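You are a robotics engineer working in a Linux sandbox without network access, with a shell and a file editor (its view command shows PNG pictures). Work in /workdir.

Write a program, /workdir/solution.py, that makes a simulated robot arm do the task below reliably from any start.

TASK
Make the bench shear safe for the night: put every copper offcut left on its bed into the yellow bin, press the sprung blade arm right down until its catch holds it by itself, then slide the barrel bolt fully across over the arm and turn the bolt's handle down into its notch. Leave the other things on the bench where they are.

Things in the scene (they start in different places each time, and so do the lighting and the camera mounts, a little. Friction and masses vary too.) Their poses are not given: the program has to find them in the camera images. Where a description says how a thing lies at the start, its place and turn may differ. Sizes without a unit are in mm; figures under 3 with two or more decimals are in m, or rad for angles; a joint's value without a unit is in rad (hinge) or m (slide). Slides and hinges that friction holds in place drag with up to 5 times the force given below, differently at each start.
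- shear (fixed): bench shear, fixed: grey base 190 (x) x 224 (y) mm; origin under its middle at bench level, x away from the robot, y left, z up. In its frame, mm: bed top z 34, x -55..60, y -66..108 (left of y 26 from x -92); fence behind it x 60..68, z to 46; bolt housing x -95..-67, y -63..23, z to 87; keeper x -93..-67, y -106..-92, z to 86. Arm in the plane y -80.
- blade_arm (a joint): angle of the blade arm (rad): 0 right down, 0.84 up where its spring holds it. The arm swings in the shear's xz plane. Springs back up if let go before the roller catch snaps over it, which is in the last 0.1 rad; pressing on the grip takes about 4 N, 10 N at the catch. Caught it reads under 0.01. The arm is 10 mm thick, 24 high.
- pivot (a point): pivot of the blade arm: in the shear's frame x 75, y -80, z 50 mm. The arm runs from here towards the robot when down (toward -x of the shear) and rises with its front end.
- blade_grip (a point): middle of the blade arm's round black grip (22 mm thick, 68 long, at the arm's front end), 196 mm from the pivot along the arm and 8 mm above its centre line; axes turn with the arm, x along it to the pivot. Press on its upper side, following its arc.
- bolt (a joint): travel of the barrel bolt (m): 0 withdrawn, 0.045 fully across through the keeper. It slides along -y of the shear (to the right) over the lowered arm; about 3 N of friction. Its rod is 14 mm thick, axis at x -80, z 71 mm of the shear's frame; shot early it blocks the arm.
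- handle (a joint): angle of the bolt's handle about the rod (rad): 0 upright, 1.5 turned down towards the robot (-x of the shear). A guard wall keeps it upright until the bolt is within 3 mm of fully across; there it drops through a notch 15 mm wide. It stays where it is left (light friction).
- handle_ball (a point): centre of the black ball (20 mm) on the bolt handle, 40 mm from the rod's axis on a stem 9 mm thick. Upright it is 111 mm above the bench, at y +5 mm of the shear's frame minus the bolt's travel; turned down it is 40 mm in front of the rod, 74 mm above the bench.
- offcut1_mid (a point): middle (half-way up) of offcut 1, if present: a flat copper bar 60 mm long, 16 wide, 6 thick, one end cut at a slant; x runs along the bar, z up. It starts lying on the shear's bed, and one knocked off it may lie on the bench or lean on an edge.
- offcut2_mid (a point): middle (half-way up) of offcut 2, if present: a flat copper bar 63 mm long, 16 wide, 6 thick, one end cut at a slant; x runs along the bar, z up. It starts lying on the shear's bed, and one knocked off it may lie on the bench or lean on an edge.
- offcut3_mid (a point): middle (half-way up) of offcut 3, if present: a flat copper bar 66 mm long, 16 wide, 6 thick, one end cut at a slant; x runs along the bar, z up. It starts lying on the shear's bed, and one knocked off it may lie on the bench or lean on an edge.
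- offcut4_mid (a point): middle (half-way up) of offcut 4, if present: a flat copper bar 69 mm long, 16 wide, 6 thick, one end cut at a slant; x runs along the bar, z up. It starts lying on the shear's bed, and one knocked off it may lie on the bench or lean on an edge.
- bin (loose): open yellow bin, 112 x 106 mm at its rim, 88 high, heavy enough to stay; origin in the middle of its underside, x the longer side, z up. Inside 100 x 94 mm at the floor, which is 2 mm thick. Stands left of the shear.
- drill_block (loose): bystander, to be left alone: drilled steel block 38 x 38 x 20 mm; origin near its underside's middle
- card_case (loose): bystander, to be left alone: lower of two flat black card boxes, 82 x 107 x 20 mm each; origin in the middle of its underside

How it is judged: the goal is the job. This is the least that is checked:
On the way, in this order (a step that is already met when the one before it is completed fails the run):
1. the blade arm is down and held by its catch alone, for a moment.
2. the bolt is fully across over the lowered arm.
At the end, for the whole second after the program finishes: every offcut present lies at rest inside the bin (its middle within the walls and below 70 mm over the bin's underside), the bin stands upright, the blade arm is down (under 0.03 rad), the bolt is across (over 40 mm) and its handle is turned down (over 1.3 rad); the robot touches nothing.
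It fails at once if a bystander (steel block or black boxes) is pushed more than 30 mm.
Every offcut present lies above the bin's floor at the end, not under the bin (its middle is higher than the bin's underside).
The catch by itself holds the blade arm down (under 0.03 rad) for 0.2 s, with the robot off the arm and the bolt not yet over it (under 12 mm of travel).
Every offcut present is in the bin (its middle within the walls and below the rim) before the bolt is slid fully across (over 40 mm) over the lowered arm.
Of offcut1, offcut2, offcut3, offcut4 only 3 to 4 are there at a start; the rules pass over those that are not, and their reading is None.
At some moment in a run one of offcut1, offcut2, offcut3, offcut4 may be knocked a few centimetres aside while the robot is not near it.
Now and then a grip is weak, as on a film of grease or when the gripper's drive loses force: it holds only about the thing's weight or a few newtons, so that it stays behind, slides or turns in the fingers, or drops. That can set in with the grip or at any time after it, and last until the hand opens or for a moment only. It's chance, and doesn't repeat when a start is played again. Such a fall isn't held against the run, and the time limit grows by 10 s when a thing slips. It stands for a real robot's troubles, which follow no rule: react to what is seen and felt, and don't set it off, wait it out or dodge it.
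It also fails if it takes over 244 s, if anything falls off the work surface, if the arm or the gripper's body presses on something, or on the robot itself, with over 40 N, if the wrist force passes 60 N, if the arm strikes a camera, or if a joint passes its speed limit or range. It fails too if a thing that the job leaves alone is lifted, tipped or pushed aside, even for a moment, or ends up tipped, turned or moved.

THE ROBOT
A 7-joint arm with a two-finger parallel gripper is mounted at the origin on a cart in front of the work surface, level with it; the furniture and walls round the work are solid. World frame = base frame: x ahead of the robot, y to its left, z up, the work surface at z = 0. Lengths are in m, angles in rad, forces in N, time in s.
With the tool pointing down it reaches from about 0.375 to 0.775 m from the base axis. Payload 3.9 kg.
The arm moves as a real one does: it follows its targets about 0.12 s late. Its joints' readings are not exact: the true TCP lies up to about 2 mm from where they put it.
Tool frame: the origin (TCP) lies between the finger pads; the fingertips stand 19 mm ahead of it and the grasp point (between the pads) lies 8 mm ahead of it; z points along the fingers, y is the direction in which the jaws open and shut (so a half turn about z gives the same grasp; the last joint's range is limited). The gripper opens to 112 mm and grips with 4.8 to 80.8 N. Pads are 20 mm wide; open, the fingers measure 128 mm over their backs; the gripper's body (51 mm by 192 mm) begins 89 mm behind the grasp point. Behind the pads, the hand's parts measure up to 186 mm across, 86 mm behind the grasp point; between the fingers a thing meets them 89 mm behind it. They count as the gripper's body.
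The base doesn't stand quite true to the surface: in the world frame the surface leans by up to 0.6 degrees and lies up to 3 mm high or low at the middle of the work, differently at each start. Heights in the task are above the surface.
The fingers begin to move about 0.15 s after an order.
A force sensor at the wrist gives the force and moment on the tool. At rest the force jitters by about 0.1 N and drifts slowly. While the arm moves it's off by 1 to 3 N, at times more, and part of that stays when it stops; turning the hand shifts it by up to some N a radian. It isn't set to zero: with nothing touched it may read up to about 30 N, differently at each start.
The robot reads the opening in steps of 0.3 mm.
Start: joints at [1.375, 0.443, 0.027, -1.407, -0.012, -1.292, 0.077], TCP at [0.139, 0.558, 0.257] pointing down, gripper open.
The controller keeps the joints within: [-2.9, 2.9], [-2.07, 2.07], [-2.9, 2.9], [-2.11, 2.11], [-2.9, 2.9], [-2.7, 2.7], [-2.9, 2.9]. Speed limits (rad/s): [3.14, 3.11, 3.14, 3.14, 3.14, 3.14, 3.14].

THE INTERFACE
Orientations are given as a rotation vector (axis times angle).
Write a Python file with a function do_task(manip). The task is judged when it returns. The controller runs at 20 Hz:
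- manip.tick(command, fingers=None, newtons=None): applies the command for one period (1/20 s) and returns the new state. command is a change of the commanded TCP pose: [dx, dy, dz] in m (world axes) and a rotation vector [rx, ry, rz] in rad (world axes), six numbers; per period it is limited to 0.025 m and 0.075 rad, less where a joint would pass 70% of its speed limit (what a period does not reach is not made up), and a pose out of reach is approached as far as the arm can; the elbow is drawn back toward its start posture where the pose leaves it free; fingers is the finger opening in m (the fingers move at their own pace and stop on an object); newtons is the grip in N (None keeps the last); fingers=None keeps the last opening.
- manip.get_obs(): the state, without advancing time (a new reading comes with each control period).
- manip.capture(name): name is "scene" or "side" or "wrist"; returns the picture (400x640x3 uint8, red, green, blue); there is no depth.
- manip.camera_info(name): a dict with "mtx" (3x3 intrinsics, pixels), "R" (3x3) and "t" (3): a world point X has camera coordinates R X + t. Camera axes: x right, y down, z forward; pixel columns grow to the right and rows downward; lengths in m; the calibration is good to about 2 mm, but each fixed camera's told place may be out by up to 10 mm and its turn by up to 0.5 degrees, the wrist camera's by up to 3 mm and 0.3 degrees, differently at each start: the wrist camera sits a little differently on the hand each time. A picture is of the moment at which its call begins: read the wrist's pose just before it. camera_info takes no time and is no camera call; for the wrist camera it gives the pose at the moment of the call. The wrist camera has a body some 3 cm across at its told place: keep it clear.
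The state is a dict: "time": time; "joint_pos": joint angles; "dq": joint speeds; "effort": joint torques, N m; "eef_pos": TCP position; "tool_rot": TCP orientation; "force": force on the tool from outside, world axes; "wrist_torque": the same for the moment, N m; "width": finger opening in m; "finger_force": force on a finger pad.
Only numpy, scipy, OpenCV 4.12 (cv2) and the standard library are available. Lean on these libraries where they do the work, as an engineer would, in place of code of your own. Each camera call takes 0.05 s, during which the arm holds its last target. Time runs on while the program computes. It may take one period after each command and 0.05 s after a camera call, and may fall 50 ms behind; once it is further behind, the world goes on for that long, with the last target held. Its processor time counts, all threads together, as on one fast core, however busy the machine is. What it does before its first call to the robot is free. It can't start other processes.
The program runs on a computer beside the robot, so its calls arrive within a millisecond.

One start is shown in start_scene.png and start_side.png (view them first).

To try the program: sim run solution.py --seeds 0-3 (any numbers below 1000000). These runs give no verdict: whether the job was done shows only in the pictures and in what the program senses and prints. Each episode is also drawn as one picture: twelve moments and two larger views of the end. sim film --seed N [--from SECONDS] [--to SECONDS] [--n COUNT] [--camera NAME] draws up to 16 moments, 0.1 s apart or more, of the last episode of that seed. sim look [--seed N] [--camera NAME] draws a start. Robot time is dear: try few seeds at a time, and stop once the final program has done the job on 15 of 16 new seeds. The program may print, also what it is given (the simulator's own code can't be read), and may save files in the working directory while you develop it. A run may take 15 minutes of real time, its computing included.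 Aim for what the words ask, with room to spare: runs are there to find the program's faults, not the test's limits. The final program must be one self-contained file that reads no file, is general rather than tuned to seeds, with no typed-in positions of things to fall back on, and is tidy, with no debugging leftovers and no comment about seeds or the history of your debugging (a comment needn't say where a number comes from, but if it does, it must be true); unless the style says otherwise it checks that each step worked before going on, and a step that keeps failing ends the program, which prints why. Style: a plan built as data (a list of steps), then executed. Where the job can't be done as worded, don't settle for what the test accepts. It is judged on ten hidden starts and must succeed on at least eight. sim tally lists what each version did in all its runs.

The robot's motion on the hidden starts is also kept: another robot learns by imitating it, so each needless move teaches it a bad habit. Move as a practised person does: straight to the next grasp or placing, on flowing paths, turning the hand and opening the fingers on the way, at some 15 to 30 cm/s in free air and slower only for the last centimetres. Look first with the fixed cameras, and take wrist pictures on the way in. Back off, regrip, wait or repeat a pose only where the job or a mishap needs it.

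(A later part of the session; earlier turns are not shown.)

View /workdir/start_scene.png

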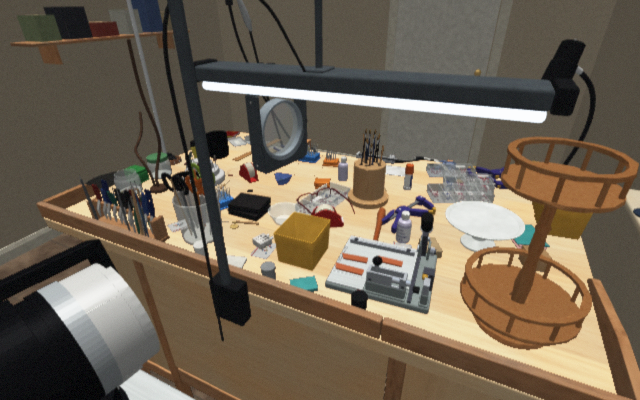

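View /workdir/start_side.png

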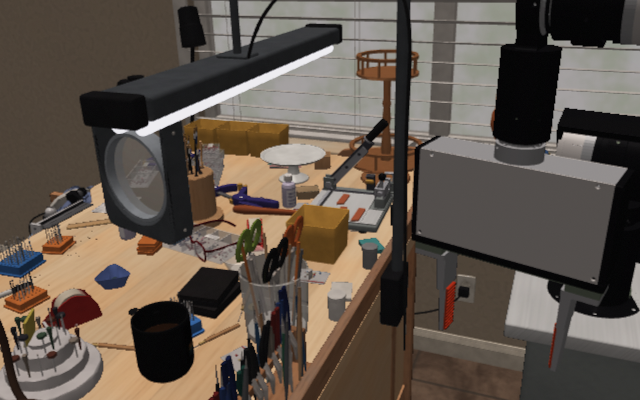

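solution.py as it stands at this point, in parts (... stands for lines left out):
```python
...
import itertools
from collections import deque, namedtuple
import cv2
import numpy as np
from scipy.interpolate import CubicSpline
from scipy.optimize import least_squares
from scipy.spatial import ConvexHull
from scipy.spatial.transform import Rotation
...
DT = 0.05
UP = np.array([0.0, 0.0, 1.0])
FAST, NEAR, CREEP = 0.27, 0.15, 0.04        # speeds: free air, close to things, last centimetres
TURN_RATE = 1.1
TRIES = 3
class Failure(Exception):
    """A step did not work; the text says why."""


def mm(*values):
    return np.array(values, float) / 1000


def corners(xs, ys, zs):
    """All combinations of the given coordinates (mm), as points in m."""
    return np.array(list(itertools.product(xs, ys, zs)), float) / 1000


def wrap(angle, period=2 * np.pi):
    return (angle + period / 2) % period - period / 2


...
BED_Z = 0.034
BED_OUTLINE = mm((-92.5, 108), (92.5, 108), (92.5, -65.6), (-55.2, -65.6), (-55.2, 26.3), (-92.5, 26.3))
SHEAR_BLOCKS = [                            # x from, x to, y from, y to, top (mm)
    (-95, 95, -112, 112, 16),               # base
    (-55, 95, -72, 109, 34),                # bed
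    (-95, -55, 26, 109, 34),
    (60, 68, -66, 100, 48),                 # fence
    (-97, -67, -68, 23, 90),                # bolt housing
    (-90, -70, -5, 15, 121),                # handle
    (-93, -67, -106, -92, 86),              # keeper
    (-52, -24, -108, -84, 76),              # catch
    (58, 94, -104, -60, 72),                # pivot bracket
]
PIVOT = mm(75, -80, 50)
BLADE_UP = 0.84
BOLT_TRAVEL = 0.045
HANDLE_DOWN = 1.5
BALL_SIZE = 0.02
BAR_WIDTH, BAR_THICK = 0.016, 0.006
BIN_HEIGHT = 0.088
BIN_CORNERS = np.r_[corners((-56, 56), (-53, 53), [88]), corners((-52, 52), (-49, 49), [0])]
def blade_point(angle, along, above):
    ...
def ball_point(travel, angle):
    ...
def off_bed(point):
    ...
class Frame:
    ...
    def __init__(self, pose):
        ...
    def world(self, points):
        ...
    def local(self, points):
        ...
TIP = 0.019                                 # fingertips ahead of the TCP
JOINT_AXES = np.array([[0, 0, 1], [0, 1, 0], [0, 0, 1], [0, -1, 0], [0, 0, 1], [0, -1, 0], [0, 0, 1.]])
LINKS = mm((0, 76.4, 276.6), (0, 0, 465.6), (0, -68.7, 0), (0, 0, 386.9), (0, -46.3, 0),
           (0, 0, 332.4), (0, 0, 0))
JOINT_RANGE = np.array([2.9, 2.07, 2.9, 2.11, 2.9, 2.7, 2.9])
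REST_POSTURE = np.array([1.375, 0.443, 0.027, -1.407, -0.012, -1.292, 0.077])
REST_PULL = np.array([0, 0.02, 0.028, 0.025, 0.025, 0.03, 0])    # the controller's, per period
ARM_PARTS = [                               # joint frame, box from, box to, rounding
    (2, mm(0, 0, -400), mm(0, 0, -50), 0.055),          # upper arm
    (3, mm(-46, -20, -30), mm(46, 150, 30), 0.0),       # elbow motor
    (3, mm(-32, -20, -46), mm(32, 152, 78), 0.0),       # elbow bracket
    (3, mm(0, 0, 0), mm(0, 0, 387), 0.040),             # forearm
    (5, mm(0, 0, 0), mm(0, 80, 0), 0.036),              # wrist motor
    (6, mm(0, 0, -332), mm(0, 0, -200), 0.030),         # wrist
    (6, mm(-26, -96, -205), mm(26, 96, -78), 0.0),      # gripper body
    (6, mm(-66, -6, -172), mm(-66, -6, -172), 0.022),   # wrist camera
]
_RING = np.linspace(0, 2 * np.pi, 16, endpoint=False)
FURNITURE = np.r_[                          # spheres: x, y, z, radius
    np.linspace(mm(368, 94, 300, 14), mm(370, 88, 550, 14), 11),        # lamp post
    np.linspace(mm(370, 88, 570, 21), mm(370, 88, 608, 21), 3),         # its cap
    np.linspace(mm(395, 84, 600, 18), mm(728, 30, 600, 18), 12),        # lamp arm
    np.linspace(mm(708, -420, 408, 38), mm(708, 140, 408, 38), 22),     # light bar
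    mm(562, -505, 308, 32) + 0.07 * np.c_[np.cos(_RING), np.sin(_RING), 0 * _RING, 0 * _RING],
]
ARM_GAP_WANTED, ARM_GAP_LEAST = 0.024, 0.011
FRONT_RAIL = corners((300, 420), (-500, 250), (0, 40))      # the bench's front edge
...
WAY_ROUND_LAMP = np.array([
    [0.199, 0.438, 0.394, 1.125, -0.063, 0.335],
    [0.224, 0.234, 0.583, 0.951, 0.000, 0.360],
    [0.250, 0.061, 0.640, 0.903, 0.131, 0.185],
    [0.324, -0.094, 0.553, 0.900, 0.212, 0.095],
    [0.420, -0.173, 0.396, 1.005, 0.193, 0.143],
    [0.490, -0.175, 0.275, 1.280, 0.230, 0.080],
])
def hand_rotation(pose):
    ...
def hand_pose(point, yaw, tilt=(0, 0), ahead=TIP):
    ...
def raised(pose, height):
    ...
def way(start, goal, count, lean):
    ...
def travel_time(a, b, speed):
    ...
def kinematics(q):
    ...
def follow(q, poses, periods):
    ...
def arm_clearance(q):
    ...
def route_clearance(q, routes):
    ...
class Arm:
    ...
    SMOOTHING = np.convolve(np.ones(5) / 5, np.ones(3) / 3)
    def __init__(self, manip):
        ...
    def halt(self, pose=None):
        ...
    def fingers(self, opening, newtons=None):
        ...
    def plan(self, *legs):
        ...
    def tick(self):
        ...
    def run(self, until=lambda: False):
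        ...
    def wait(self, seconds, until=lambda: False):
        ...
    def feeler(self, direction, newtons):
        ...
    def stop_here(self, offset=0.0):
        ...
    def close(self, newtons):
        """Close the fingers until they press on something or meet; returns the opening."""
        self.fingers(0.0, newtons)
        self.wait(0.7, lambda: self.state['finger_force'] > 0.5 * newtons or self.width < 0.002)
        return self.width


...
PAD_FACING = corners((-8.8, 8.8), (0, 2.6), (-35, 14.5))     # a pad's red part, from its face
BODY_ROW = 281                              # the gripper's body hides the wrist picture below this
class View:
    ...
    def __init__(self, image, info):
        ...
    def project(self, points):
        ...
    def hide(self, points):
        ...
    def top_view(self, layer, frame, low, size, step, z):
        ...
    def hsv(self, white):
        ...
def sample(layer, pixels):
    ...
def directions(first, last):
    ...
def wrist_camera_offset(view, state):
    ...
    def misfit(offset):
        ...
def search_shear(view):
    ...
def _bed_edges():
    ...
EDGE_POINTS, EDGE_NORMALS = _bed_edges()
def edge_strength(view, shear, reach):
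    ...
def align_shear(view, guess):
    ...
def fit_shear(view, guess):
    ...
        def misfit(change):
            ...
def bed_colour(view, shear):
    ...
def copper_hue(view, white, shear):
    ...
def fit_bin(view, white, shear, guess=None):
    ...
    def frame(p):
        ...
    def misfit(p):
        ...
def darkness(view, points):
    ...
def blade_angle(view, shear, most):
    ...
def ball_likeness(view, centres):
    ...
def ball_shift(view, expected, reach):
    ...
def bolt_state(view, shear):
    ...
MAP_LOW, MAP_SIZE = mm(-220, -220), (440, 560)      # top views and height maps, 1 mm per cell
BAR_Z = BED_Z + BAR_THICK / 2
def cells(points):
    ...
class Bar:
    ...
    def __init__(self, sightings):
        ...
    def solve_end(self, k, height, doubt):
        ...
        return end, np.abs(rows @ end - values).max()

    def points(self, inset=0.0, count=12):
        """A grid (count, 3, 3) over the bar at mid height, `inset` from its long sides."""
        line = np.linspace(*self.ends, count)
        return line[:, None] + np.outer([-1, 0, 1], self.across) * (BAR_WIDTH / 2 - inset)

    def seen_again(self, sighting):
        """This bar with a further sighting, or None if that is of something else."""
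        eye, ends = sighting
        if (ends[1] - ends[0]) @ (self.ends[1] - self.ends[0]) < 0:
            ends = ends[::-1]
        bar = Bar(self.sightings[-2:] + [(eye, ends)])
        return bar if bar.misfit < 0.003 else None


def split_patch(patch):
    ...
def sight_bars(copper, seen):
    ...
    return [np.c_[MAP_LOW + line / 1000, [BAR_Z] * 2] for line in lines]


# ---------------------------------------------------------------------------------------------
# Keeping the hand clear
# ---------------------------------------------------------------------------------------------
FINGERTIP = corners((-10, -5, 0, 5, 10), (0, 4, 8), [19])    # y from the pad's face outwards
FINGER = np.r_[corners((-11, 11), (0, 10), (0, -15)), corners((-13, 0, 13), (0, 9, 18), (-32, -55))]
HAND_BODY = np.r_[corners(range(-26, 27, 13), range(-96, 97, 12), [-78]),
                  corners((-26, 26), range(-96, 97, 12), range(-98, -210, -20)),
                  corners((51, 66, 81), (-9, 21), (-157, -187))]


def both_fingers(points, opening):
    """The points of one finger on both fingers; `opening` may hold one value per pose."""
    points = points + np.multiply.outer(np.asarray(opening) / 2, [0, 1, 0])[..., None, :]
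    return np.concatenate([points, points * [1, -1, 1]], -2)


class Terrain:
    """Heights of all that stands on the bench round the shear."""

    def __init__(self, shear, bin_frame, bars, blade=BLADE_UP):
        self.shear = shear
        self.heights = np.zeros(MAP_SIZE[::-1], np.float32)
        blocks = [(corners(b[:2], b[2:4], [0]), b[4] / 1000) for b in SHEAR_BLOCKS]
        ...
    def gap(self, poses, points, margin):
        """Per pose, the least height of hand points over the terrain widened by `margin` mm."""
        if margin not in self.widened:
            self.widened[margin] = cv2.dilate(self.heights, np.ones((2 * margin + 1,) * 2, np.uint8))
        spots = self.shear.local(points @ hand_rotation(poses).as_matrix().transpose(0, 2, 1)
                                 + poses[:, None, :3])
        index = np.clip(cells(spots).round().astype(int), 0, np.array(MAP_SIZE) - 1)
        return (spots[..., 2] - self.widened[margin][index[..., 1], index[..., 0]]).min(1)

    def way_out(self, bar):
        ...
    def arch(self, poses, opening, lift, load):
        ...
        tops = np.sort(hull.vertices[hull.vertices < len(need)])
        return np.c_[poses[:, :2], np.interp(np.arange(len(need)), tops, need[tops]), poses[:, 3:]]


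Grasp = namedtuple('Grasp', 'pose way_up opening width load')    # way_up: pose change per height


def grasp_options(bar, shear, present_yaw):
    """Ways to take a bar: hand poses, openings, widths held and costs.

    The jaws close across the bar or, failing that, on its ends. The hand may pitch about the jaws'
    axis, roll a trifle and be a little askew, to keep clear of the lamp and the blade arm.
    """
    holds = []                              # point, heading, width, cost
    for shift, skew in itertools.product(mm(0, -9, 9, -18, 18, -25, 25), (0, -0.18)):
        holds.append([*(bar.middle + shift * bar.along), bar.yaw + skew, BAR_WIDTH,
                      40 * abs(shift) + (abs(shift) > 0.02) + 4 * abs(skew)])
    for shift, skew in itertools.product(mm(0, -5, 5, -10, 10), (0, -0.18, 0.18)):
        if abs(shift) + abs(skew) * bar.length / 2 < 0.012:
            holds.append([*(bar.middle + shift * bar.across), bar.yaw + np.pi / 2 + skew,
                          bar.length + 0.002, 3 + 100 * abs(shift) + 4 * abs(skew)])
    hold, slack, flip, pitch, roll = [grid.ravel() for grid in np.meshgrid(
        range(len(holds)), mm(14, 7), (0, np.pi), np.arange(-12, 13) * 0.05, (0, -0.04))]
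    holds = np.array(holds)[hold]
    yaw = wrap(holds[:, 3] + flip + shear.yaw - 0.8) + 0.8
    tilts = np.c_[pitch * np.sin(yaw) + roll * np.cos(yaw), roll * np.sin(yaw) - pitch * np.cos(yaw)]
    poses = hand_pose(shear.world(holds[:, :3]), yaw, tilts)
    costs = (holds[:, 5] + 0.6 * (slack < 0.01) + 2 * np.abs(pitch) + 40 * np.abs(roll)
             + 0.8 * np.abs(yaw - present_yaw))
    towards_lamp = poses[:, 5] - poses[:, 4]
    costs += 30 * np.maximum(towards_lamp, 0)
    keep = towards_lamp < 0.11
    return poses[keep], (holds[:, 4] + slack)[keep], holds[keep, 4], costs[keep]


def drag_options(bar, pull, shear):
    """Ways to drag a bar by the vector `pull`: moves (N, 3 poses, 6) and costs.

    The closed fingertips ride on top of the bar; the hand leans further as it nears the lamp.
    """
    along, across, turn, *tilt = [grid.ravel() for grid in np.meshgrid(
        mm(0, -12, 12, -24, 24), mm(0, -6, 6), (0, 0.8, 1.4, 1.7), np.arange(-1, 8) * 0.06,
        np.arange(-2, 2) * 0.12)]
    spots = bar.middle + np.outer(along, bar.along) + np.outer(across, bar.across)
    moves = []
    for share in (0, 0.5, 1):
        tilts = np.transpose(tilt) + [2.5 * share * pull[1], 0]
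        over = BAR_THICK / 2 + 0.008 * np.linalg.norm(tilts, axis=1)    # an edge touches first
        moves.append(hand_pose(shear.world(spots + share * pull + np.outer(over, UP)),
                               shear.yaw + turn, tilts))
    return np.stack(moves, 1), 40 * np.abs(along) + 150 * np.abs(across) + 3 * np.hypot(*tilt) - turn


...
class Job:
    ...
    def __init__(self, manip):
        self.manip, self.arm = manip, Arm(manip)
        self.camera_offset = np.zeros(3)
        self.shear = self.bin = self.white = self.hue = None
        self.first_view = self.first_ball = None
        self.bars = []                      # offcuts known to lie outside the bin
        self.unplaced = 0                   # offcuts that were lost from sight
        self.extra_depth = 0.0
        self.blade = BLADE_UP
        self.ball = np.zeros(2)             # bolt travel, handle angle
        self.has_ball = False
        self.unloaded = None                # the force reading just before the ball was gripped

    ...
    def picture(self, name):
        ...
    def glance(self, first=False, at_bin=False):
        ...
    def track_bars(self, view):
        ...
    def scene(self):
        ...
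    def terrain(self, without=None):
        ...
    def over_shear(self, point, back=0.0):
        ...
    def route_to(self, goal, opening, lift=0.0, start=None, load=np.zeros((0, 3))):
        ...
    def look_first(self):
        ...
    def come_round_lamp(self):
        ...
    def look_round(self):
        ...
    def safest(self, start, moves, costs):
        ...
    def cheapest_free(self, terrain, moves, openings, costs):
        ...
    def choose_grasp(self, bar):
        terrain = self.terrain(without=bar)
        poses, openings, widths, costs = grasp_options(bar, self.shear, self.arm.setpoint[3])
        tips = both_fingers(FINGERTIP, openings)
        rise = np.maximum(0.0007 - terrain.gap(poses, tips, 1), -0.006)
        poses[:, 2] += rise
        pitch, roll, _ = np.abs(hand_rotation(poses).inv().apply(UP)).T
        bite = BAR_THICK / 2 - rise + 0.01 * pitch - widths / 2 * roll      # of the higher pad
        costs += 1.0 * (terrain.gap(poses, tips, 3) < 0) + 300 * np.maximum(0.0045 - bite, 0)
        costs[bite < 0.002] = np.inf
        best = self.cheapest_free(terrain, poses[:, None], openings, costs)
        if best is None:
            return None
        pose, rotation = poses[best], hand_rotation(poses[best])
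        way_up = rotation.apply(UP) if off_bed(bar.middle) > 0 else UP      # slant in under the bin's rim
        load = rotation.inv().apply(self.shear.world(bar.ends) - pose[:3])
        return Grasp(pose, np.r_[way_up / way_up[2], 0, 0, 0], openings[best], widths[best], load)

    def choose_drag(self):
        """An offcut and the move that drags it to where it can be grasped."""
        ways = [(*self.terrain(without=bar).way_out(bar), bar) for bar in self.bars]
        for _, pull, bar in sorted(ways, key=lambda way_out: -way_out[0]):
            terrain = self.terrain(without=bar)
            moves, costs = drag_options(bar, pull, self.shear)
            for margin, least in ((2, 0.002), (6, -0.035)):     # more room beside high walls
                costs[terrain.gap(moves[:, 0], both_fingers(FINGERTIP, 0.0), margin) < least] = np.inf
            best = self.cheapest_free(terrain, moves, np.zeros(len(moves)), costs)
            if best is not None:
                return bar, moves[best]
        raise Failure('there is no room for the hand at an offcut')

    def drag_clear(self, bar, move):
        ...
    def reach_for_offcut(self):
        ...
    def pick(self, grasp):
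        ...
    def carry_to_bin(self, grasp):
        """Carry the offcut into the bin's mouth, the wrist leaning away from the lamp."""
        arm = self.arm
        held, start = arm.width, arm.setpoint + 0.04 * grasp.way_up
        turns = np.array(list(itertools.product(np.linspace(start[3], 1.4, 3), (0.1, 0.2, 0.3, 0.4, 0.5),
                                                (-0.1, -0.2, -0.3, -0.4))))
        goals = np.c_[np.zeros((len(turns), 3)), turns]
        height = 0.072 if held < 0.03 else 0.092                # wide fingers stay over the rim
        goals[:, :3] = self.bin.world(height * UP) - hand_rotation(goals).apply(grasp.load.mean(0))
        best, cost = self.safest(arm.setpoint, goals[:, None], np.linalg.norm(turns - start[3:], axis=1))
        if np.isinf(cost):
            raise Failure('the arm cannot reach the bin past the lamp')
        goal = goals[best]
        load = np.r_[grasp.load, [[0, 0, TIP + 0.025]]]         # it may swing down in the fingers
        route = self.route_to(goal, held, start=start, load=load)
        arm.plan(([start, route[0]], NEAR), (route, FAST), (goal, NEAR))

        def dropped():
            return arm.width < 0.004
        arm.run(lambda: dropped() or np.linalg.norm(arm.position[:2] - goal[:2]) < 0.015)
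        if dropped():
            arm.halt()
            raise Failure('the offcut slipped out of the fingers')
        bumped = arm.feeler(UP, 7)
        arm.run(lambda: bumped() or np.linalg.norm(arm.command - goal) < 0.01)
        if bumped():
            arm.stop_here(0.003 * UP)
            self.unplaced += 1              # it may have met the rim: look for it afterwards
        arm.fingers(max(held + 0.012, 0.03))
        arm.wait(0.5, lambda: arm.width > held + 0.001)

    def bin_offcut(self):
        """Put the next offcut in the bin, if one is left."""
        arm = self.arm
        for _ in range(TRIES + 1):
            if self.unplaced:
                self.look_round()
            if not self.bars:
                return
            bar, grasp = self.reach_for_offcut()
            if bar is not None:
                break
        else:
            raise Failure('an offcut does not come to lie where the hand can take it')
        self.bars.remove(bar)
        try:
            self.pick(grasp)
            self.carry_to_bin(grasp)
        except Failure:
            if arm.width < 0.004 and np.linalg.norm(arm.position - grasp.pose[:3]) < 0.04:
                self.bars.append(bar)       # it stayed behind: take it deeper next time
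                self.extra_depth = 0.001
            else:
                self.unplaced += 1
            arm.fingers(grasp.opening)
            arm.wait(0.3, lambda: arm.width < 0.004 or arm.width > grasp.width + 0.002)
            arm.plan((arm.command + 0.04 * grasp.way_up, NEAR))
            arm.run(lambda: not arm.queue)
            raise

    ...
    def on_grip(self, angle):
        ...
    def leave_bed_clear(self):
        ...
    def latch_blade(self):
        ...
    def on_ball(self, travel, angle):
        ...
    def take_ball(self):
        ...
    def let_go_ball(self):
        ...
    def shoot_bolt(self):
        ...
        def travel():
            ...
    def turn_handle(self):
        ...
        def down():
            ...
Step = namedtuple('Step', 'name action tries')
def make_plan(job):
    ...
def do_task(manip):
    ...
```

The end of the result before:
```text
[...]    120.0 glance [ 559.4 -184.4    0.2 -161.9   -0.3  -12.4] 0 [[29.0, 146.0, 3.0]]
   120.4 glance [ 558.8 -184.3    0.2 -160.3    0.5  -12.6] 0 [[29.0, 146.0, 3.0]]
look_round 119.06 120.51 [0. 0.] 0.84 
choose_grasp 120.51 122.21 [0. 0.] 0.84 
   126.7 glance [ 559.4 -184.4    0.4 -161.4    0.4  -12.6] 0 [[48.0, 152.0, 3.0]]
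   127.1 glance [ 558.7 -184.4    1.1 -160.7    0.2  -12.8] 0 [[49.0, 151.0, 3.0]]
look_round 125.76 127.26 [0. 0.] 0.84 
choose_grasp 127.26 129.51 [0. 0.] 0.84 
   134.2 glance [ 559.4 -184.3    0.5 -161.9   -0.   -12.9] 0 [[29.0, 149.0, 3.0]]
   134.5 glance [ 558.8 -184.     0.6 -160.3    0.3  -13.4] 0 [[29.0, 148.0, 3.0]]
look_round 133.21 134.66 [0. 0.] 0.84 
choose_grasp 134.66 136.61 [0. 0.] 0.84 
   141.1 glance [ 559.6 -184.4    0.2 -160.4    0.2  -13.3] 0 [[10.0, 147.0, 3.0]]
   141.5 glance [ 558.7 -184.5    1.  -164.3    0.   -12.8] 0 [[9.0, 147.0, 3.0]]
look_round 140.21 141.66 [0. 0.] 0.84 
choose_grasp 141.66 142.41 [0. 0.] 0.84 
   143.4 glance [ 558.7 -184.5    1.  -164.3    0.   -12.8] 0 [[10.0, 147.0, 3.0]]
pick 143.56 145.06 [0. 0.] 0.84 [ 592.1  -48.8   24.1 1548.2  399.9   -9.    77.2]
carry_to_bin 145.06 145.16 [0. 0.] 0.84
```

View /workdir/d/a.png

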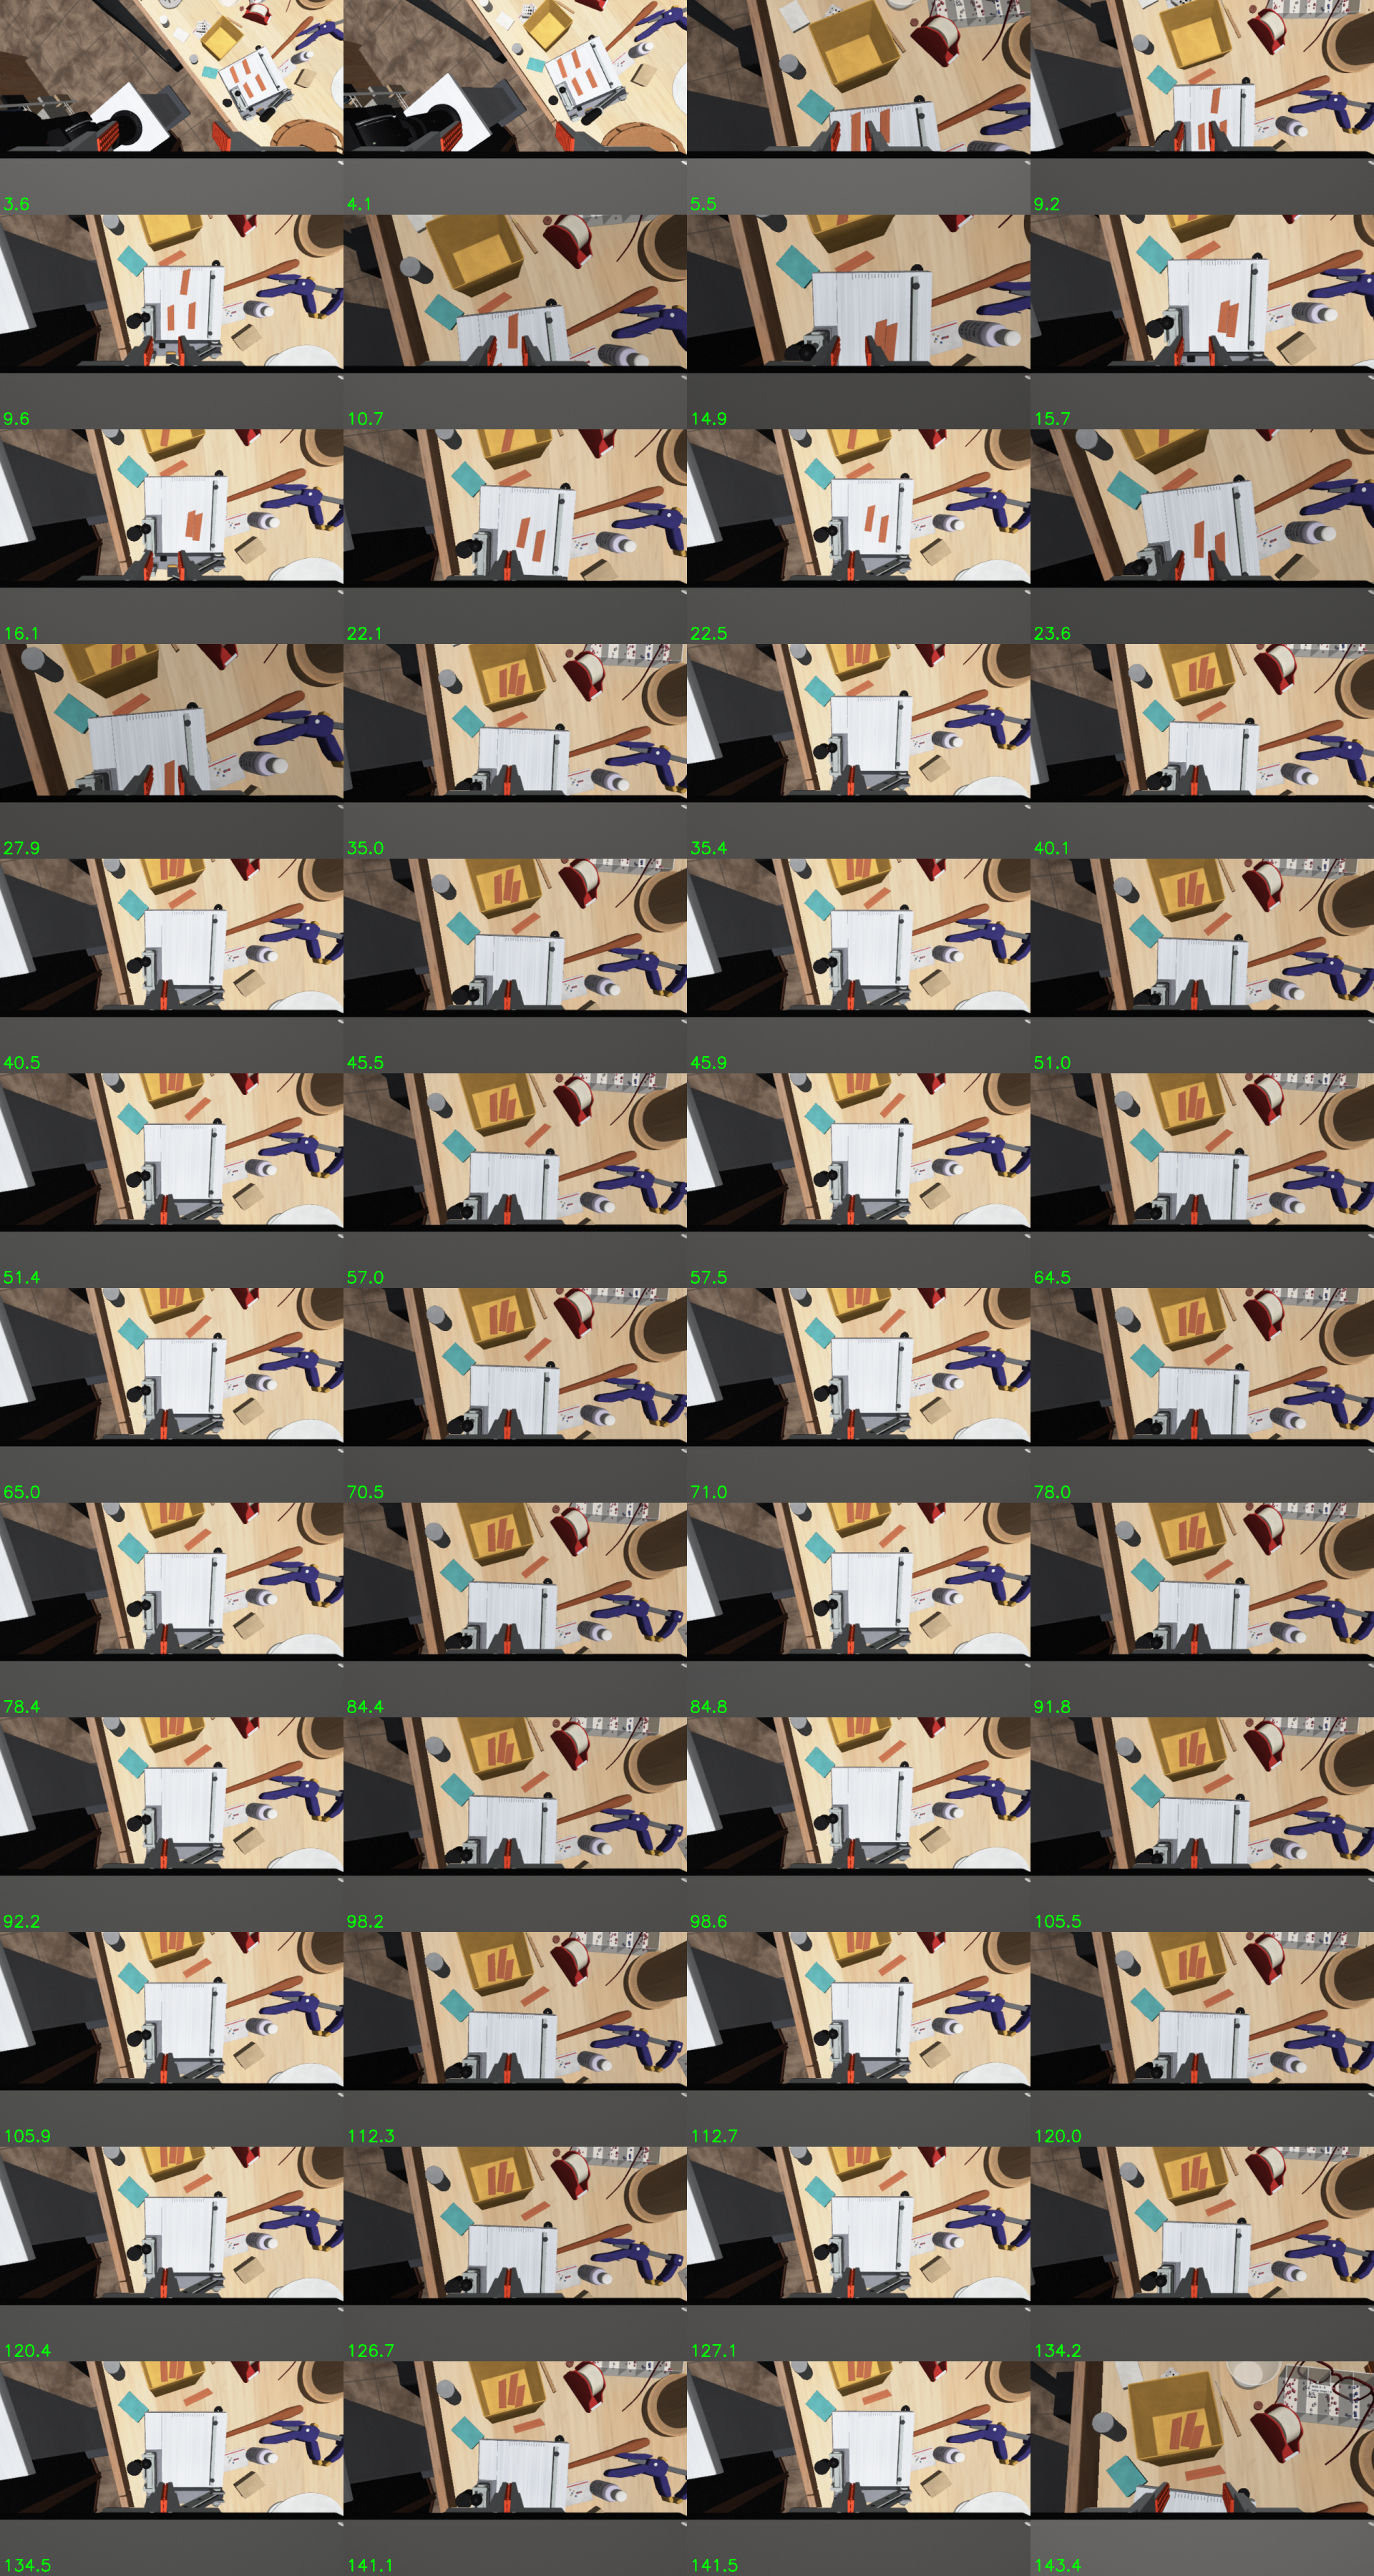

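```bash
cd /workdir && python3 an.py 3906336030 144.2 145.3; python3 an.py 3906336030 137.6 139.4 2;  python3 an.py 3906336030 32.2 34 2
```

```text
min clear 0.01410629631883907 145.7583 gaps []
144.21 [ 10.4 144.8   8.8] err [-0.4  1.3 -2.3] F [0. 0. 0.] w 77.3 ff 0.0 cl 25
144.26 [ 10.3 145.6   7.6] err [-0.4  0.8 -1.8] F [-0.1 -0.3  0.2] w 77.3 ff 0.0 cl 25
144.31 [ 10.2 146.1   6.8] err [-0.3  0.4 -1.5] F [0.2 0.  0.3] w 77.3 ff 0.0 cl 25
144.36 [ 10.2 146.5   6.3] err [-0.3  0.1 -1.1] F [ 0.1 -0.2  0.2] w 77.3 ff 0.0 cl 26
144.41 [ 10.1 146.7   6.1] err [-0.3 -0.1 -0.9] F [ 0.3 -0.   0.3] w 77.3 ff 0.0 cl 26
144.46 [ 10.1 146.8   6. ] err [-0.3 -0.1 -0.9] F [ 0.1 -0.2  0.2] w 77.3 ff 0.0 cl 26
144.51 [ 10.1 146.8   6. ] err [-0.3 -0.2 -0.8] F [ 0.  -0.3  0.3] w 77.3 ff 0.0 cl 26
144.56 [ 10.1 146.8   6. ] err [-0.3 -0.2 -0.8] F [ 0.1 -0.3  0.2] w 74.4 ff 0.0 cl 26
144.61 [ 10.1 146.9   6. ] err [-0.2 -0.2 -0.8] F [ 0.2 -0.3  0.3] w 69.4 ff 0.0 cl 26
144.66 [ 10.1 146.9   6. ] err [-0.2 -0.3 -0.8] F [ 0.1 -0.2  0.3] w 63.7 ff 0.0 cl 26
144.71 [ 10.  146.9   6. ] err [-0.2 -0.3 -0.8] F [-0.1 -0.2  0.4] w 57.4 ff 0.0 cl 26
144.76 [ 10.  146.9   6. ] err [-0.2 -0.3 -0.8] F [ 0.  -0.4  0.4] w 51.4 ff 0.1 cl 26
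144.81 [ 10. 147.   6.] err [-0.2 -0.3 -0.8] F [-0.  -0.3  0.4] w 45.2 ff 0.1 cl 26
144.86 [ 10. 147.   6.] err [-0.2 -0.4 -0.8] F [-0.  -0.3  0.5] w 38.9 ff 0.2 cl 26
144.91 [ 10. 147.   6.] err [-0.2 -0.4 -0.8] F [-0.  -0.4  0.6] w 32.6 ff 0.2 cl 26
144.96 [ 10. 147.   6.] err [-0.2 -0.4 -0.8] F [-0.  -0.3  0.9] w 26.4 ff 0.5 cl 26
145.01 [ 10.  147.1   6. ] err [-0.2 -0.4 -0.8] F [-0.1 -0.5  1.6] w 20.1 ff 1.2 cl 26
145.06 [ 10.1 147.1   6. ] err [-0.2 -0.5 -0.8] F [-0.2 -0.7  4.6] w 13.8 ff 3.5 cl 26
145.11 [ 10.1 147.1   6.1] err [-0.3 -0.5 -0.9] F [-0.4 -1.5 13.4] w 7.8 ff 10.0 cl 26
145.16 [ 10.2 147.1   6.2] err [-0.3 -0.7 -0.6] F [-0.9 -3.1 24.5] w 3.1 ff 17.7 cl 26
145.21 [ 10.2 147.1   6.3] err [-0.2 -1.2  0.7] F [-0.9 -4.3 28.3] w 1.3 ff 19.5 cl 26
145.26 [ 10.2 147.1   6.3] err [-0.2 -1.4  1.2] F [-0.3 -4.6 28.3] w 0.8 ff 19.8 cl 26
min clear 0.01410629631883907 145.7583 gaps []
137.61 [  1.7  84.3 134.3] err [  4.7  10.7 -16.7] F [0. 0. 0.] w 0.5 ff 0.0 cl 33
137.71 [  9.6 102.  114.9] err [  4.6  10.7 -16.7] F [-0.9  0.2  0.8] w 0.5 ff 0.0 cl 27
137.81 [ 17.3 119.4  95.5] err [  4.4  10.3 -16.6] F [0.5 0.9 1.4] w 0.5 ff 0.0 cl 25
137.91 [ 23.9 134.6  76.4] err [  3.1   7.5 -15.6] F [-0.2  1.9  0.9] w 0.5 ff 0.0 cl 27
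138.01 [ 27.9 144.2  58.6] err [  1.3   3.4 -14.1] F [-0.3  1.8  1. ] w 0.5 ff 0.0 cl 31
138.11 [ 29.4 147.6  42.1] err [ -0.1   0.7 -12. ] F [-0.5  1.3  1.6] w 0.5 ff 0.0 cl 31
138.21 [ 29.2 148.   28.1] err [-0.   0.3 -8.4] F [-0.   1.1  0.3] w 0.5 ff 0.0 cl 32
138.31 [ 28.8 148.3  19. ] err [ 0.3  0.1 -4.1] F [0.  0.6 0.5] w 0.5 ff 0.0 cl 34
138.41 [ 28.9 148.5  15.2] err [ 0.2 -0.2 -1.8] F [-0.5  1.3  0.4] w 0.5 ff 0.0 cl 35
138.51 [ 29.3 148.5  14.2] err [-0.2 -0.2 -1.7] F [-0.7  0.9  1.2] w 0.5 ff 0.0 cl 36
138.61 [ 29.5 148.6  13.3] err [-0.4 -0.2 -1.9] F [-0.5  1.   1. ] w 0.5 ff 0.0 cl 36
138.71 [ 29.4 148.6  12.2] err [-0.3 -0.3 -1.7] F [-0.4  1.1  0.9] w 0.5 ff 0.0 cl 36
138.81 [ 29.2 148.7  11. ] err [-0.2 -0.3 -1.5] F [-0.7  0.9  0.8] w 0.5 ff 0.0 cl 37
138.91 [ 29.2 148.7   9.8] err [-0.1 -0.4 -1.4] F [-0.4  0.9  1.3] w 0.5 ff 0.2 cl 37
139.01 [ 29.2 148.8   9.1] err [-0.2 -0.5 -1.7] F [-1.  -0.2  7.9] w 0.5 ff 3.6 cl 37
139.11 [ 29.2 148.8   9.1] err [-0.5 -0.3 -0.1] F [-1.1 -0.   7.9] w 0.5 ff 3.5 cl 37
139.21 [ 29.  149.    8.8] err [-2.2 -1.1  0.2] F [ 1.3 -1.  16.1] w 0.5 ff 7.6 cl 38
139.31 [ 28.3 149.5   8.4] err [-4.7 -2.7  0.6] F [ 3.8 -0.3 24.3] w 0.5 ff 11.7 cl 37
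min clear 0.01410629631883907 145.7583 gaps []
32.20 [-27.3 131.   42.7] err [ -0.7  -0.4 -12. ] F [0. 0. 0.] w 0.5 ff 0.0 cl 21
32.30 [-27.9 131.8  28.3] err [-0.2 -1.2 -8.5] F [-0.8  0.5  0.2] w 0.5 ff 0.0 cl 22
32.40 [-28.3 131.8  18.9] err [ 0.2 -1.2 -4.5] F [-0.7  0.8 -0.4] w 0.5 ff 0.0 cl 22
32.50 [-28.3 131.4  14.8] err [ 0.1 -0.8 -1.9] F [-0.8  0.3 -0.4] w 0.5 ff 0.0 cl 23
32.60 [-27.9 131.3  13.7] err [-0.3 -0.7 -1.8] F [-0.8  0.7  0.3] w 0.5 ff 0.1 cl 23
32.70 [-27.6 131.5  12.9] err [-0.5 -0.8 -2. ] F [-0.9  0.9  1.1] w 0.5 ff 0.4 cl 23
32.80 [-27.6 131.7  11.9] err [-0.5 -1.1 -2. ] F [-1.   1.3  2.1] w 0.5 ff 0.9 cl 23
32.90 [-27.6 132.   10.9] err [-0.5 -1.3 -1.9] F [-0.8  2.4  3.4] w 0.5 ff 1.5 cl 24
33.00 [-27.7 132.1  10.7] err [ 0.5 -0.   0.3] F [-0.5  2.5  3.1] w 0.5 ff 1.5 cl 24
33.10 [-27.5 132.1  10.7] err [2.3 0.6 0.3] F [-2.   2.4  3.3] w 0.5 ff 1.6 cl 24
33.20 [-25.8 132.2  10.6] err [3.8 1.6 0.4] F [-2.8  2.3  0.8] w 0.5 ff 1.0 cl 24
33.30 [-21.5 132.3  10.7] err [3.3 2.9 0.3] F [-2.2  1.6  0.4] w 0.5 ff 0.5 cl 24
33.40 [-16.5 132.8  10.9] err [2.1 3.8 0.1] F [-1.   0.5  0.3] w 0.5 ff 0.0 cl 25
33.50 [-12.8 134.3  11.1] err [ 2.2  3.6 -0.1] F [-1.3  0.2  0. ] w 0.5 ff 0.0 cl 25
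33.60 [ -9.1 137.2  11.4] err [ 1.9  2.  -0.3] F [-0.9  0.8 -0.2] w 0.5 ff 0.0 cl 25
33.70 [ -6.2 139.2  11.5] err [ 1.2  0.8 -0.3] F [-0.7  0.7  0.1] w 0.5 ff 0.0 cl 25
33.80 [ -4.6 140.2  11.5] err [ 0.4  0.1 -0.4] F [-0.4  0.2  0.2] w 0.5 ff 0.0 cl 25
33.90 [ -4.3 140.5  11.6] err [-0.2 -0.3  0.4] F [-0.5  0.2  0.4] w 0.5 ff 0.0 cl 25
34.00 [ -5.8 140.9  11.9] err [ 1.2 -0.6  4.6] F [-1.2  0.5 -0.2] w 0.5 ff 0.0 cl 25
```

```bash
cd /workdir && cat > e14.py <<'EOF'
exec(open('ed.py').read())
between("def grasp_options(","def drag_options",'''def grasp_options(bar, shear, present_yaw):
    """Ways to take a bar: hand poses, openings, widths held and costs.

    The jaws close across the bar (turning it, if they come askew) or else on its ends. The hand
    may pitch about the jaws' axis and roll a trifle, to keep clear of the lamp and the blade arm.
    """
    holds = []                              # point, heading, width to pass, width held, cost
    for shift, skew in [*itertools.product(mm(0, -9, 9, -18, 18, -25, 25), (0, -0.18)),
                        *itertools.product(mm(0, -12, 12), (-0.7, -0.4, 0.4, 0.7))]:
        span = BAR_WIDTH + (abs(skew) > 0.2) * 0.028 * abs(skew)
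        holds.append([*(bar.middle + shift * bar.along), bar.yaw + skew, span, BAR_WIDTH,
                      40 * abs(shift) + (abs(shift) > 0.02) + 4 * abs(skew) + 2 * (abs(skew) > 0.2)])
    for shift in mm(0, -5, 5, -10, 10):
        holds.append([*(bar.middle + shift * bar.across), bar.yaw + np.pi / 2, bar.length + 0.002,
                      bar.length, 3 + 40 * abs(shift)])
    hold, slack, pitch, roll = combinations(range(len(holds)), mm(14, 7), np.arange(-12, 13) * 0.05,
                                            (0, -0.04))
    holds = np.array(holds)[hold]
    yaw = wrap(holds[:, 3] + shear.yaw - 1.3, np.pi) + 1.3
    tilts = np.c_[pitch * np.sin(yaw) + roll * np.cos(yaw), roll * np.sin(yaw) - pitch * np.cos(yaw)]
    towards_lamp = tilts[:, 1] - tilts[:, 0]
    costs = (holds[:, 6] + 0.6 * (slack < 0.01) + 2 * np.abs(pitch) + 40 * np.abs(roll)
             + 0.8 * np.abs(yaw - present_yaw) + 30 * np.maximum(towards_lamp, 0))
    keep = towards_lamp < 0.11
    poses = hand_pose(shear.world(holds[keep, :3]), yaw[keep], tilts[keep])
    return poses, (holds[:, 4] + slack)[keep], holds[keep, 5], costs[keep]


''')
rep('''    along, across, turn, *tilt = [grid.ravel() for grid in np.meshgrid(
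        mm(0, -12, 12, -24, 24), mm(0, -6, 6), (0, 0.8, 1.4, 1.7), np.arange(-1, 8) * 0.06,
        np.arange(-2, 2) * 0.12)]
''','''    along, across, turn, *tilt = combinations(mm(0, -12, 12, -24, 24), mm(0, -6, 6), (0, 0.8, 1.4, 1.7),
                                              np.arange(-1, 8) * 0.06, np.arange(-2, 2) * 0.12)
''')
rep('''def corners(xs, ys, zs):
    """All combinations of the given coordinates (mm), as points in m."""
    return np.array(list(itertools.product(xs, ys, zs)), float) / 1000
''','''def combinations(*choices):
    """All combinations of the choices, as one flat array per choice."""
    return [grid.ravel() for grid in np.meshgrid(*choices, indexing='ij')]


def corners(xs, ys, zs):
    """All combinations of the given coordinates (mm), as points in m."""
    return np.transpose(combinations(xs, ys, zs)) / 1000
''')
between("        turns = np.array(list(itertools.product(np.linspace","        goals = np.c_[np.zeros",'''        turns = np.transpose(combinations(np.linspace(start[3], 1.4, 3), (0.1, 0.2, 0.3, 0.4, 0.5),
                                          (-0.1, -0.2, -0.3, -0.4)))
''')
rep('''        spots = self.shear.local(points @ hand_rotation(poses).as_matrix().transpose(0, 2, 1)
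                                 + poses[:, None, :3])
''','''        spots = self.shear.local(placed(points, poses))
''')
rep('''class Terrain:''','''def placed(points, poses):
    """Points of the hand in the world, for each of the poses."""
    return points @ hand_rotation(poses).as_matrix().transpose(0, 2, 1) + poses[:, None, :3]


class Terrain:''')
rep('''    def seen_again(''','''    def depth_of(self, points):
        """How far below the bar's top face points lie; zero for those that are beside the bar."""
        offset = points - self.middle
        over = ((np.abs(offset @ self.along) < self.length / 2 - 0.001)
                & (np.abs(offset @ self.across) < BAR_WIDTH / 2 - 0.002))
        return over * (BAR_THICK / 2 - offset @ np.cross(self.along, self.across))

    def seen_again(''')
between("        rise = np.maximum(0.0007","        costs += 1.0 *",'''        poses[:, 2] += np.maximum(0.0007 - terrain.gap(poses, tips, 1), -0.006)
        edges = self.shear.local(placed(both_fingers(PAD_EDGE, widths - BAR_WIDTH), poses))
        bite = bar.depth_of(edges).reshape(len(poses), 2, -1).max(2).min(1)
''')
rep('''FINGER = np.r_''','''PAD_EDGE = corners(np.linspace(-10, 10, 9), [0], [19])
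FINGER = np.r_''')
rep('''        ways = [(*self.terrain''','''        self.drags += 1
        if self.drags > 2 * TRIES:
            raise Failure('dragging does not bring an offcut within reach')
        ways = [(*self.terrain''')
rep("        self.extra_depth = 0.0\n","        self.extra_depth, self.drags = 0.0, 0\n")
rep("self.wait(0.7, lambda: self.state['finger_force']","self.wait(1.0, lambda: self.state['finger_force']")
save()
EOF
python3 e14.py; export OMP_NUM_THREADS=1 OPENBLAS_NUM_THREADS=1; python3 mc.py 0 160 | cut -c1-200; for m in 1 2; do python3 mc.py $m 160 | cut -c1-200|head -22; done
```

```text
arm [16.02 18.06 20.51 21.46 25.17]
body [ 5.62  6.04  9.01 10.71 13.26]
time [25.85 26.1  26.6  27.   28.4 ]
cpu [28.71 29.12 31.42 32.73 52.26]
16 pick 11 carry 72 [ 0.57 -0.22 -0.15] [[1.34, 0.24, -0.06, 30.0], [1.32, 0.24, -0.06, 30.0], [1.53, 0.05, -0.0, 30.0], [1.61, 0.0, 0.0, 30.0]]
17 pick 12 carry 153 [ 0.57 -0.2  -0.21] [[1.53, 0.35, -0.01, 30.0], [1.19, 0.28, -0.11, 30.0], [1.31, 0.1, -0.03, 30.0], [1.52, 0.05, -0.0, 30.0]]
17 pick 13 carry 100 [ 0.57 -0.2  -0.11] [[1.53, 0.35, -0.01, 30.0], [1.33, 0.29, -0.07, 30.0], [1.66, 0.1, 0.01, 30.0], [1.48, 0.1, -0.01, 30.0]]
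17 pick 12 carry 145 [ 0.56 -0.21  0.2 ] [[1.68, 0.2, 0.02, 30.0], [1.68, 0.25, 0.03, 30.0], [1.82, 0.05, 0.01, 23.0], [1.83, 0.05, 0.01, 30.0]]
18 pick 8 carry 141 [ 0.57 -0.18 -0.27] [[1.35, 0.34, -0.08, 30.0], [1.5, 0.25, -0.02, 30.0], [1.19, 0.19, -0.07, 30.0], [1.16, 0.14, -0.06, 30.0]]
21  6 carry 123 [ 0.57 -0.22 -0.15] [[1.55, 0.2, -0.0, 30.0], [1.55, 0.2, -0.0, 30.0], [1.59, 0.05, 0.0, 30.0], [1.31, 0.1, -0.03, 30.0]]
19 go 6 carry 102 [ 0.55 -0.2   0.17] [[1.94, 0.19, 0.07, 30.0], [1.86, 0.29, 0.08, 30.0], [1.91, 0.09, 0.03, 30.0], [1.73, 0.15, 0.02, 30.0]]
20 pick 6 carry 38 [ 0.56 -0.21  0.12] [[1.67, 0.2, 0.02, 30.0], [1.78, 0.2, 0.04, 30.0], [1.65, 0.1, 0.01, 30.0], [1.7, 0.1, 0.01, 30.0]]
0 fail 0 drag
arm [ 7.74 12.83 20.26 21.32 23.77]
body [-2.23  5.14  7.79  9.8  13.26]
time [16.85 25.94 26.7  27.15 36.45]
cpu [29.65 30.98 32.31 35.22 69.83]
8 pick 10 carry 110 [ 0.57 -0.2   0.11] [[1.52, 0.25, -0.01, 30.0], [1.51, 0.3, -0.02, 30.0], [1.66, 0.1, 0.01, 30.0], [1.79, 0.0, 0.0, 30.0]]
9 pick 11 carry 125 [ 0.57 -0.2  -0.06] [[1.6, 0.3, 0.01, 30.0], [1.33, 0.29, -0.07, 30.0], [1.62, 0.1, 0.0, 23.0], [1.52, 0.0, 0.0, 41.2]]
10 pick 11 carry 124 [ 0.57 -0.19  0.25] [[1.8, 0.24, 0.06, 30.0], [1.84, 0.34, 0.09, 30.0], [2.12, 0.11, 0.02, 30.0], [1.89, 0.14, 0.05, 30.0]]
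10 pick 6 carry 56 [ 0.57 -0.22  0.26] [[1.87, 0.19, 0.06, 30.0], [1.98, 0.18, 0.08, 30.0], [1.77, 0.05, 0.01, 30.0], [1.65, 0.0, -0.04, 23.0]]
10 pick 10 carry 76 [ 0.57 -0.18  0.1 ] [[1.49, 0.3, -0.02, 30.0], [1.47, 0.35, -0.04, 30.0], [1.65, 0.15, -0.03, 30.0], [1.53, 0.05, -0.04, 42.6]]
21 pick -2 drag 21 [ 0.57 -0.2   0.11] [[1.69, 0.25, 0.03, 30.0], [1.7, 0.3, 0.04, 30.0], [1.57, 0.15, 0.0, 30.0], [-16.07, 19.15, 0.0, -1.0], [1.63, 0.1, -0.03, 30.0]]
22 go -1 drag 14 [ 0.57 -0.21  0.11] [[1.67, 0.25, 0.02, 30.0], [1.56, 0.25, -0.0, 30.0], [1.57, 0.1, 0.0, 30.0], [-12.5, 21.65, 0.0, -1.0], [1.3, 0.09, -0.07, 30.0]]
19 pick -1 drag 6 [ 0.56 -0.21 -0.07] [[1.57, 0.25, 0.0, 30.0], [1.3, 0.29, -0.08, 30.0], [1.32, 0.1, -0.02, 30.0], [-12.5, 21.65, 0.0, -1.0], [1.33, 0.1, -0.02, 30.0]]
7 fail 20 drag
56 [ 0.57 -0.22  0.26] there is no way past the lamp[] []
66 [ 0.57 -0.19 -0.23] there is no way past the lamp[] []
82 [ 0.58 -0.18 -0.15] there is no way past the lamp[] []
121 [ 0.57 -0.21  0.18] there is no way past the lamp[] []
125 [ 0.57 -0.2  -0.06] there is no way past the lamp[] []
145 [ 0.56 -0.21  0.2 ] there is no room for the hand at an offcut[(array([ 46.32, -44.63,  37.  ]), 1.5315231327812524)] []
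157 [ 0.55 -0.18 -0.06] there is no room for the hand at an offcut[(array([-38.7 , -54.27,  36.56]), 1.4980997841214494)] []
arm [ 9.96 13.2  19.25 21.32 26.16]
body [ 5.59  6.04  9.48 11.19 13.29]
time [15.2  26.25 27.2  27.8  49.65]
cpu [ 29.33  31.4   37.83  52.27 101.8 ]
10 pick 12 carry 17 [ 0.57 -0.21  0.03] [[1.57, 0.35, -0.04, 80.0], [1.7, 0.2, 0.03, 30.0], [1.63, 0.05, 0.0, 30.0], [1.47, 0.05, -0.01, 30.0]]
10 carry 12 carry 25 [ 0.55 -0.22 -0.15] [[1.27, 0.24, -0.07, 30.0], [1.77, 0.29, 0.06, 49.6], [1.46, 0.05, -0.01, 23.0], [1.37, 0.05, -0.01, 30.0]]
11 pick 11 carry 32 [ 0.55 -0.2  -0.07] [[0.45, 0.06, -0.14, 80.0], [1.64, 0.2, 0.01, 30.0], [1.54, 0.3, -0.01, 30.0], [1.55, 0.1, -0.0, 30.0]]
11 pick 6 carry 11 [ 0.55 -0.2   0.05] [[1.8, 0.19, 0.05, 30.0], [1.69, 0.1, 0.01, 23.0], [1.73, 0.35, 0.02, 80.0], [1.82, 0.15, 0.04, 30.0]]
12 carry 12 carry 87 [ 0.56 -0.19 -0.18] [[1.21, 0.28, -0.11, 30.0], [1.42, 0.1, -0.02, 30.0], [1.21, 0.14, -0.05, 30.0], [-25.0, 0.0, 0.0, -1.0], [-24.62, -4.34, 0.0, -1.0], [1.68, 0.4, 0.0, 80.0]]
15 pick 6 carry 57 [ 0.57 -0.2   0.18] [[0.25, 0.01, -0.05, 30.0], [1.67, 0.15, 0.02, 30.0], [1.93, 0.19, 0.07, 30.0], [1.58, 0.1, 0.0, 30.0]]
21 go 6 carry 123 [ 0.57 -0.22 -0.15] [[1.47, 0.4, -0.04, 80.0], [1.55, 0.2, -0.0, 30.0], [1.59, 0.05, 0.0, 30.0], [1.31, 0.1, -0.03, 30.0]]
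23 go 6 carry 27 [ 0.57 -0.21 -0.2 ] [[1.5, 0.5, -0.03, 30.0], [1.28, 0.29, -0.09, 30.0], [1.51, 0.2, -0.01, 30.0], [1.47, 0.05, -0.01, 30.0]]
15 fail 33 drag
1 [ 0.56 -0.18 -0.19] an offcut does not come to lie where the hand can take it[(array([ 44.26, 147.93,   3.  ]), 0.5044473075539003)] [array([25.,  0.]), array([23.,  9.]), array([-23.,  -9.])]
12 [ 0.55 -0.18 -0.17] an offcut does not come to lie where the hand can take it[(array([ 27.2 , 138.04,   3.  ]), 0.4218644551169523)] [array([22., 12.]), array([-23.,  -9.]), array([23.,  9.])]
15 [ 0.57 -0.19 -0.08] an offcut does not come to lie where the hand can take it[(array([ 71.49, 154.34,   3.  ]), 2.459731081664562)] [array([ -9., -23.]), array([25.,  4.]), array([-25.,   0.])]
19 [ 0.56 -0.18 -0.12] an offcut does not come to lie where the hand can take it[(array([ 42.25, 141.98,   3.  ]), 0.40556015882182217)] [array([-22., -13.]), array([25.,  4.]), array([-25.,  -4.])]
20 [ 0.55 -0.2  -0.2 ] an offcut does not come to lie where the hand can take it[(array([-14.56, 140.8 ,   3.  ]), 2.883756795815039)] [array([25.,  0.]), array([-25.,   0.]), array([25.,  0.])]
29 [ 0.55 -0.2   0.01] there is no room for the hand at an offcut[(array([ 12.18, 136.55,   3.  ]), 2.967806950999505)] []
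37 [ 0.57 -0.19 -0.23] there is no room for the hand at an offcut[(array([ 59.  , 173.76,   3.  ]), 0.016346716933855903)] []
44 [ 0.55 -0.21 -0.05] an offcut does not come to lie where the hand can take it[(array([ 28.56, 135.97,   3.  ]), 0.46019699005452586)] [array([25.,  4.]), array([-23.,  -9.]), array([23.,  9.])]
50 [ 0.57 -0.19  0.03] there is no room for the hand at an offcut[(array([ 26.09, 125.39,   3.  ]), 0.062314022546257744)] []
```

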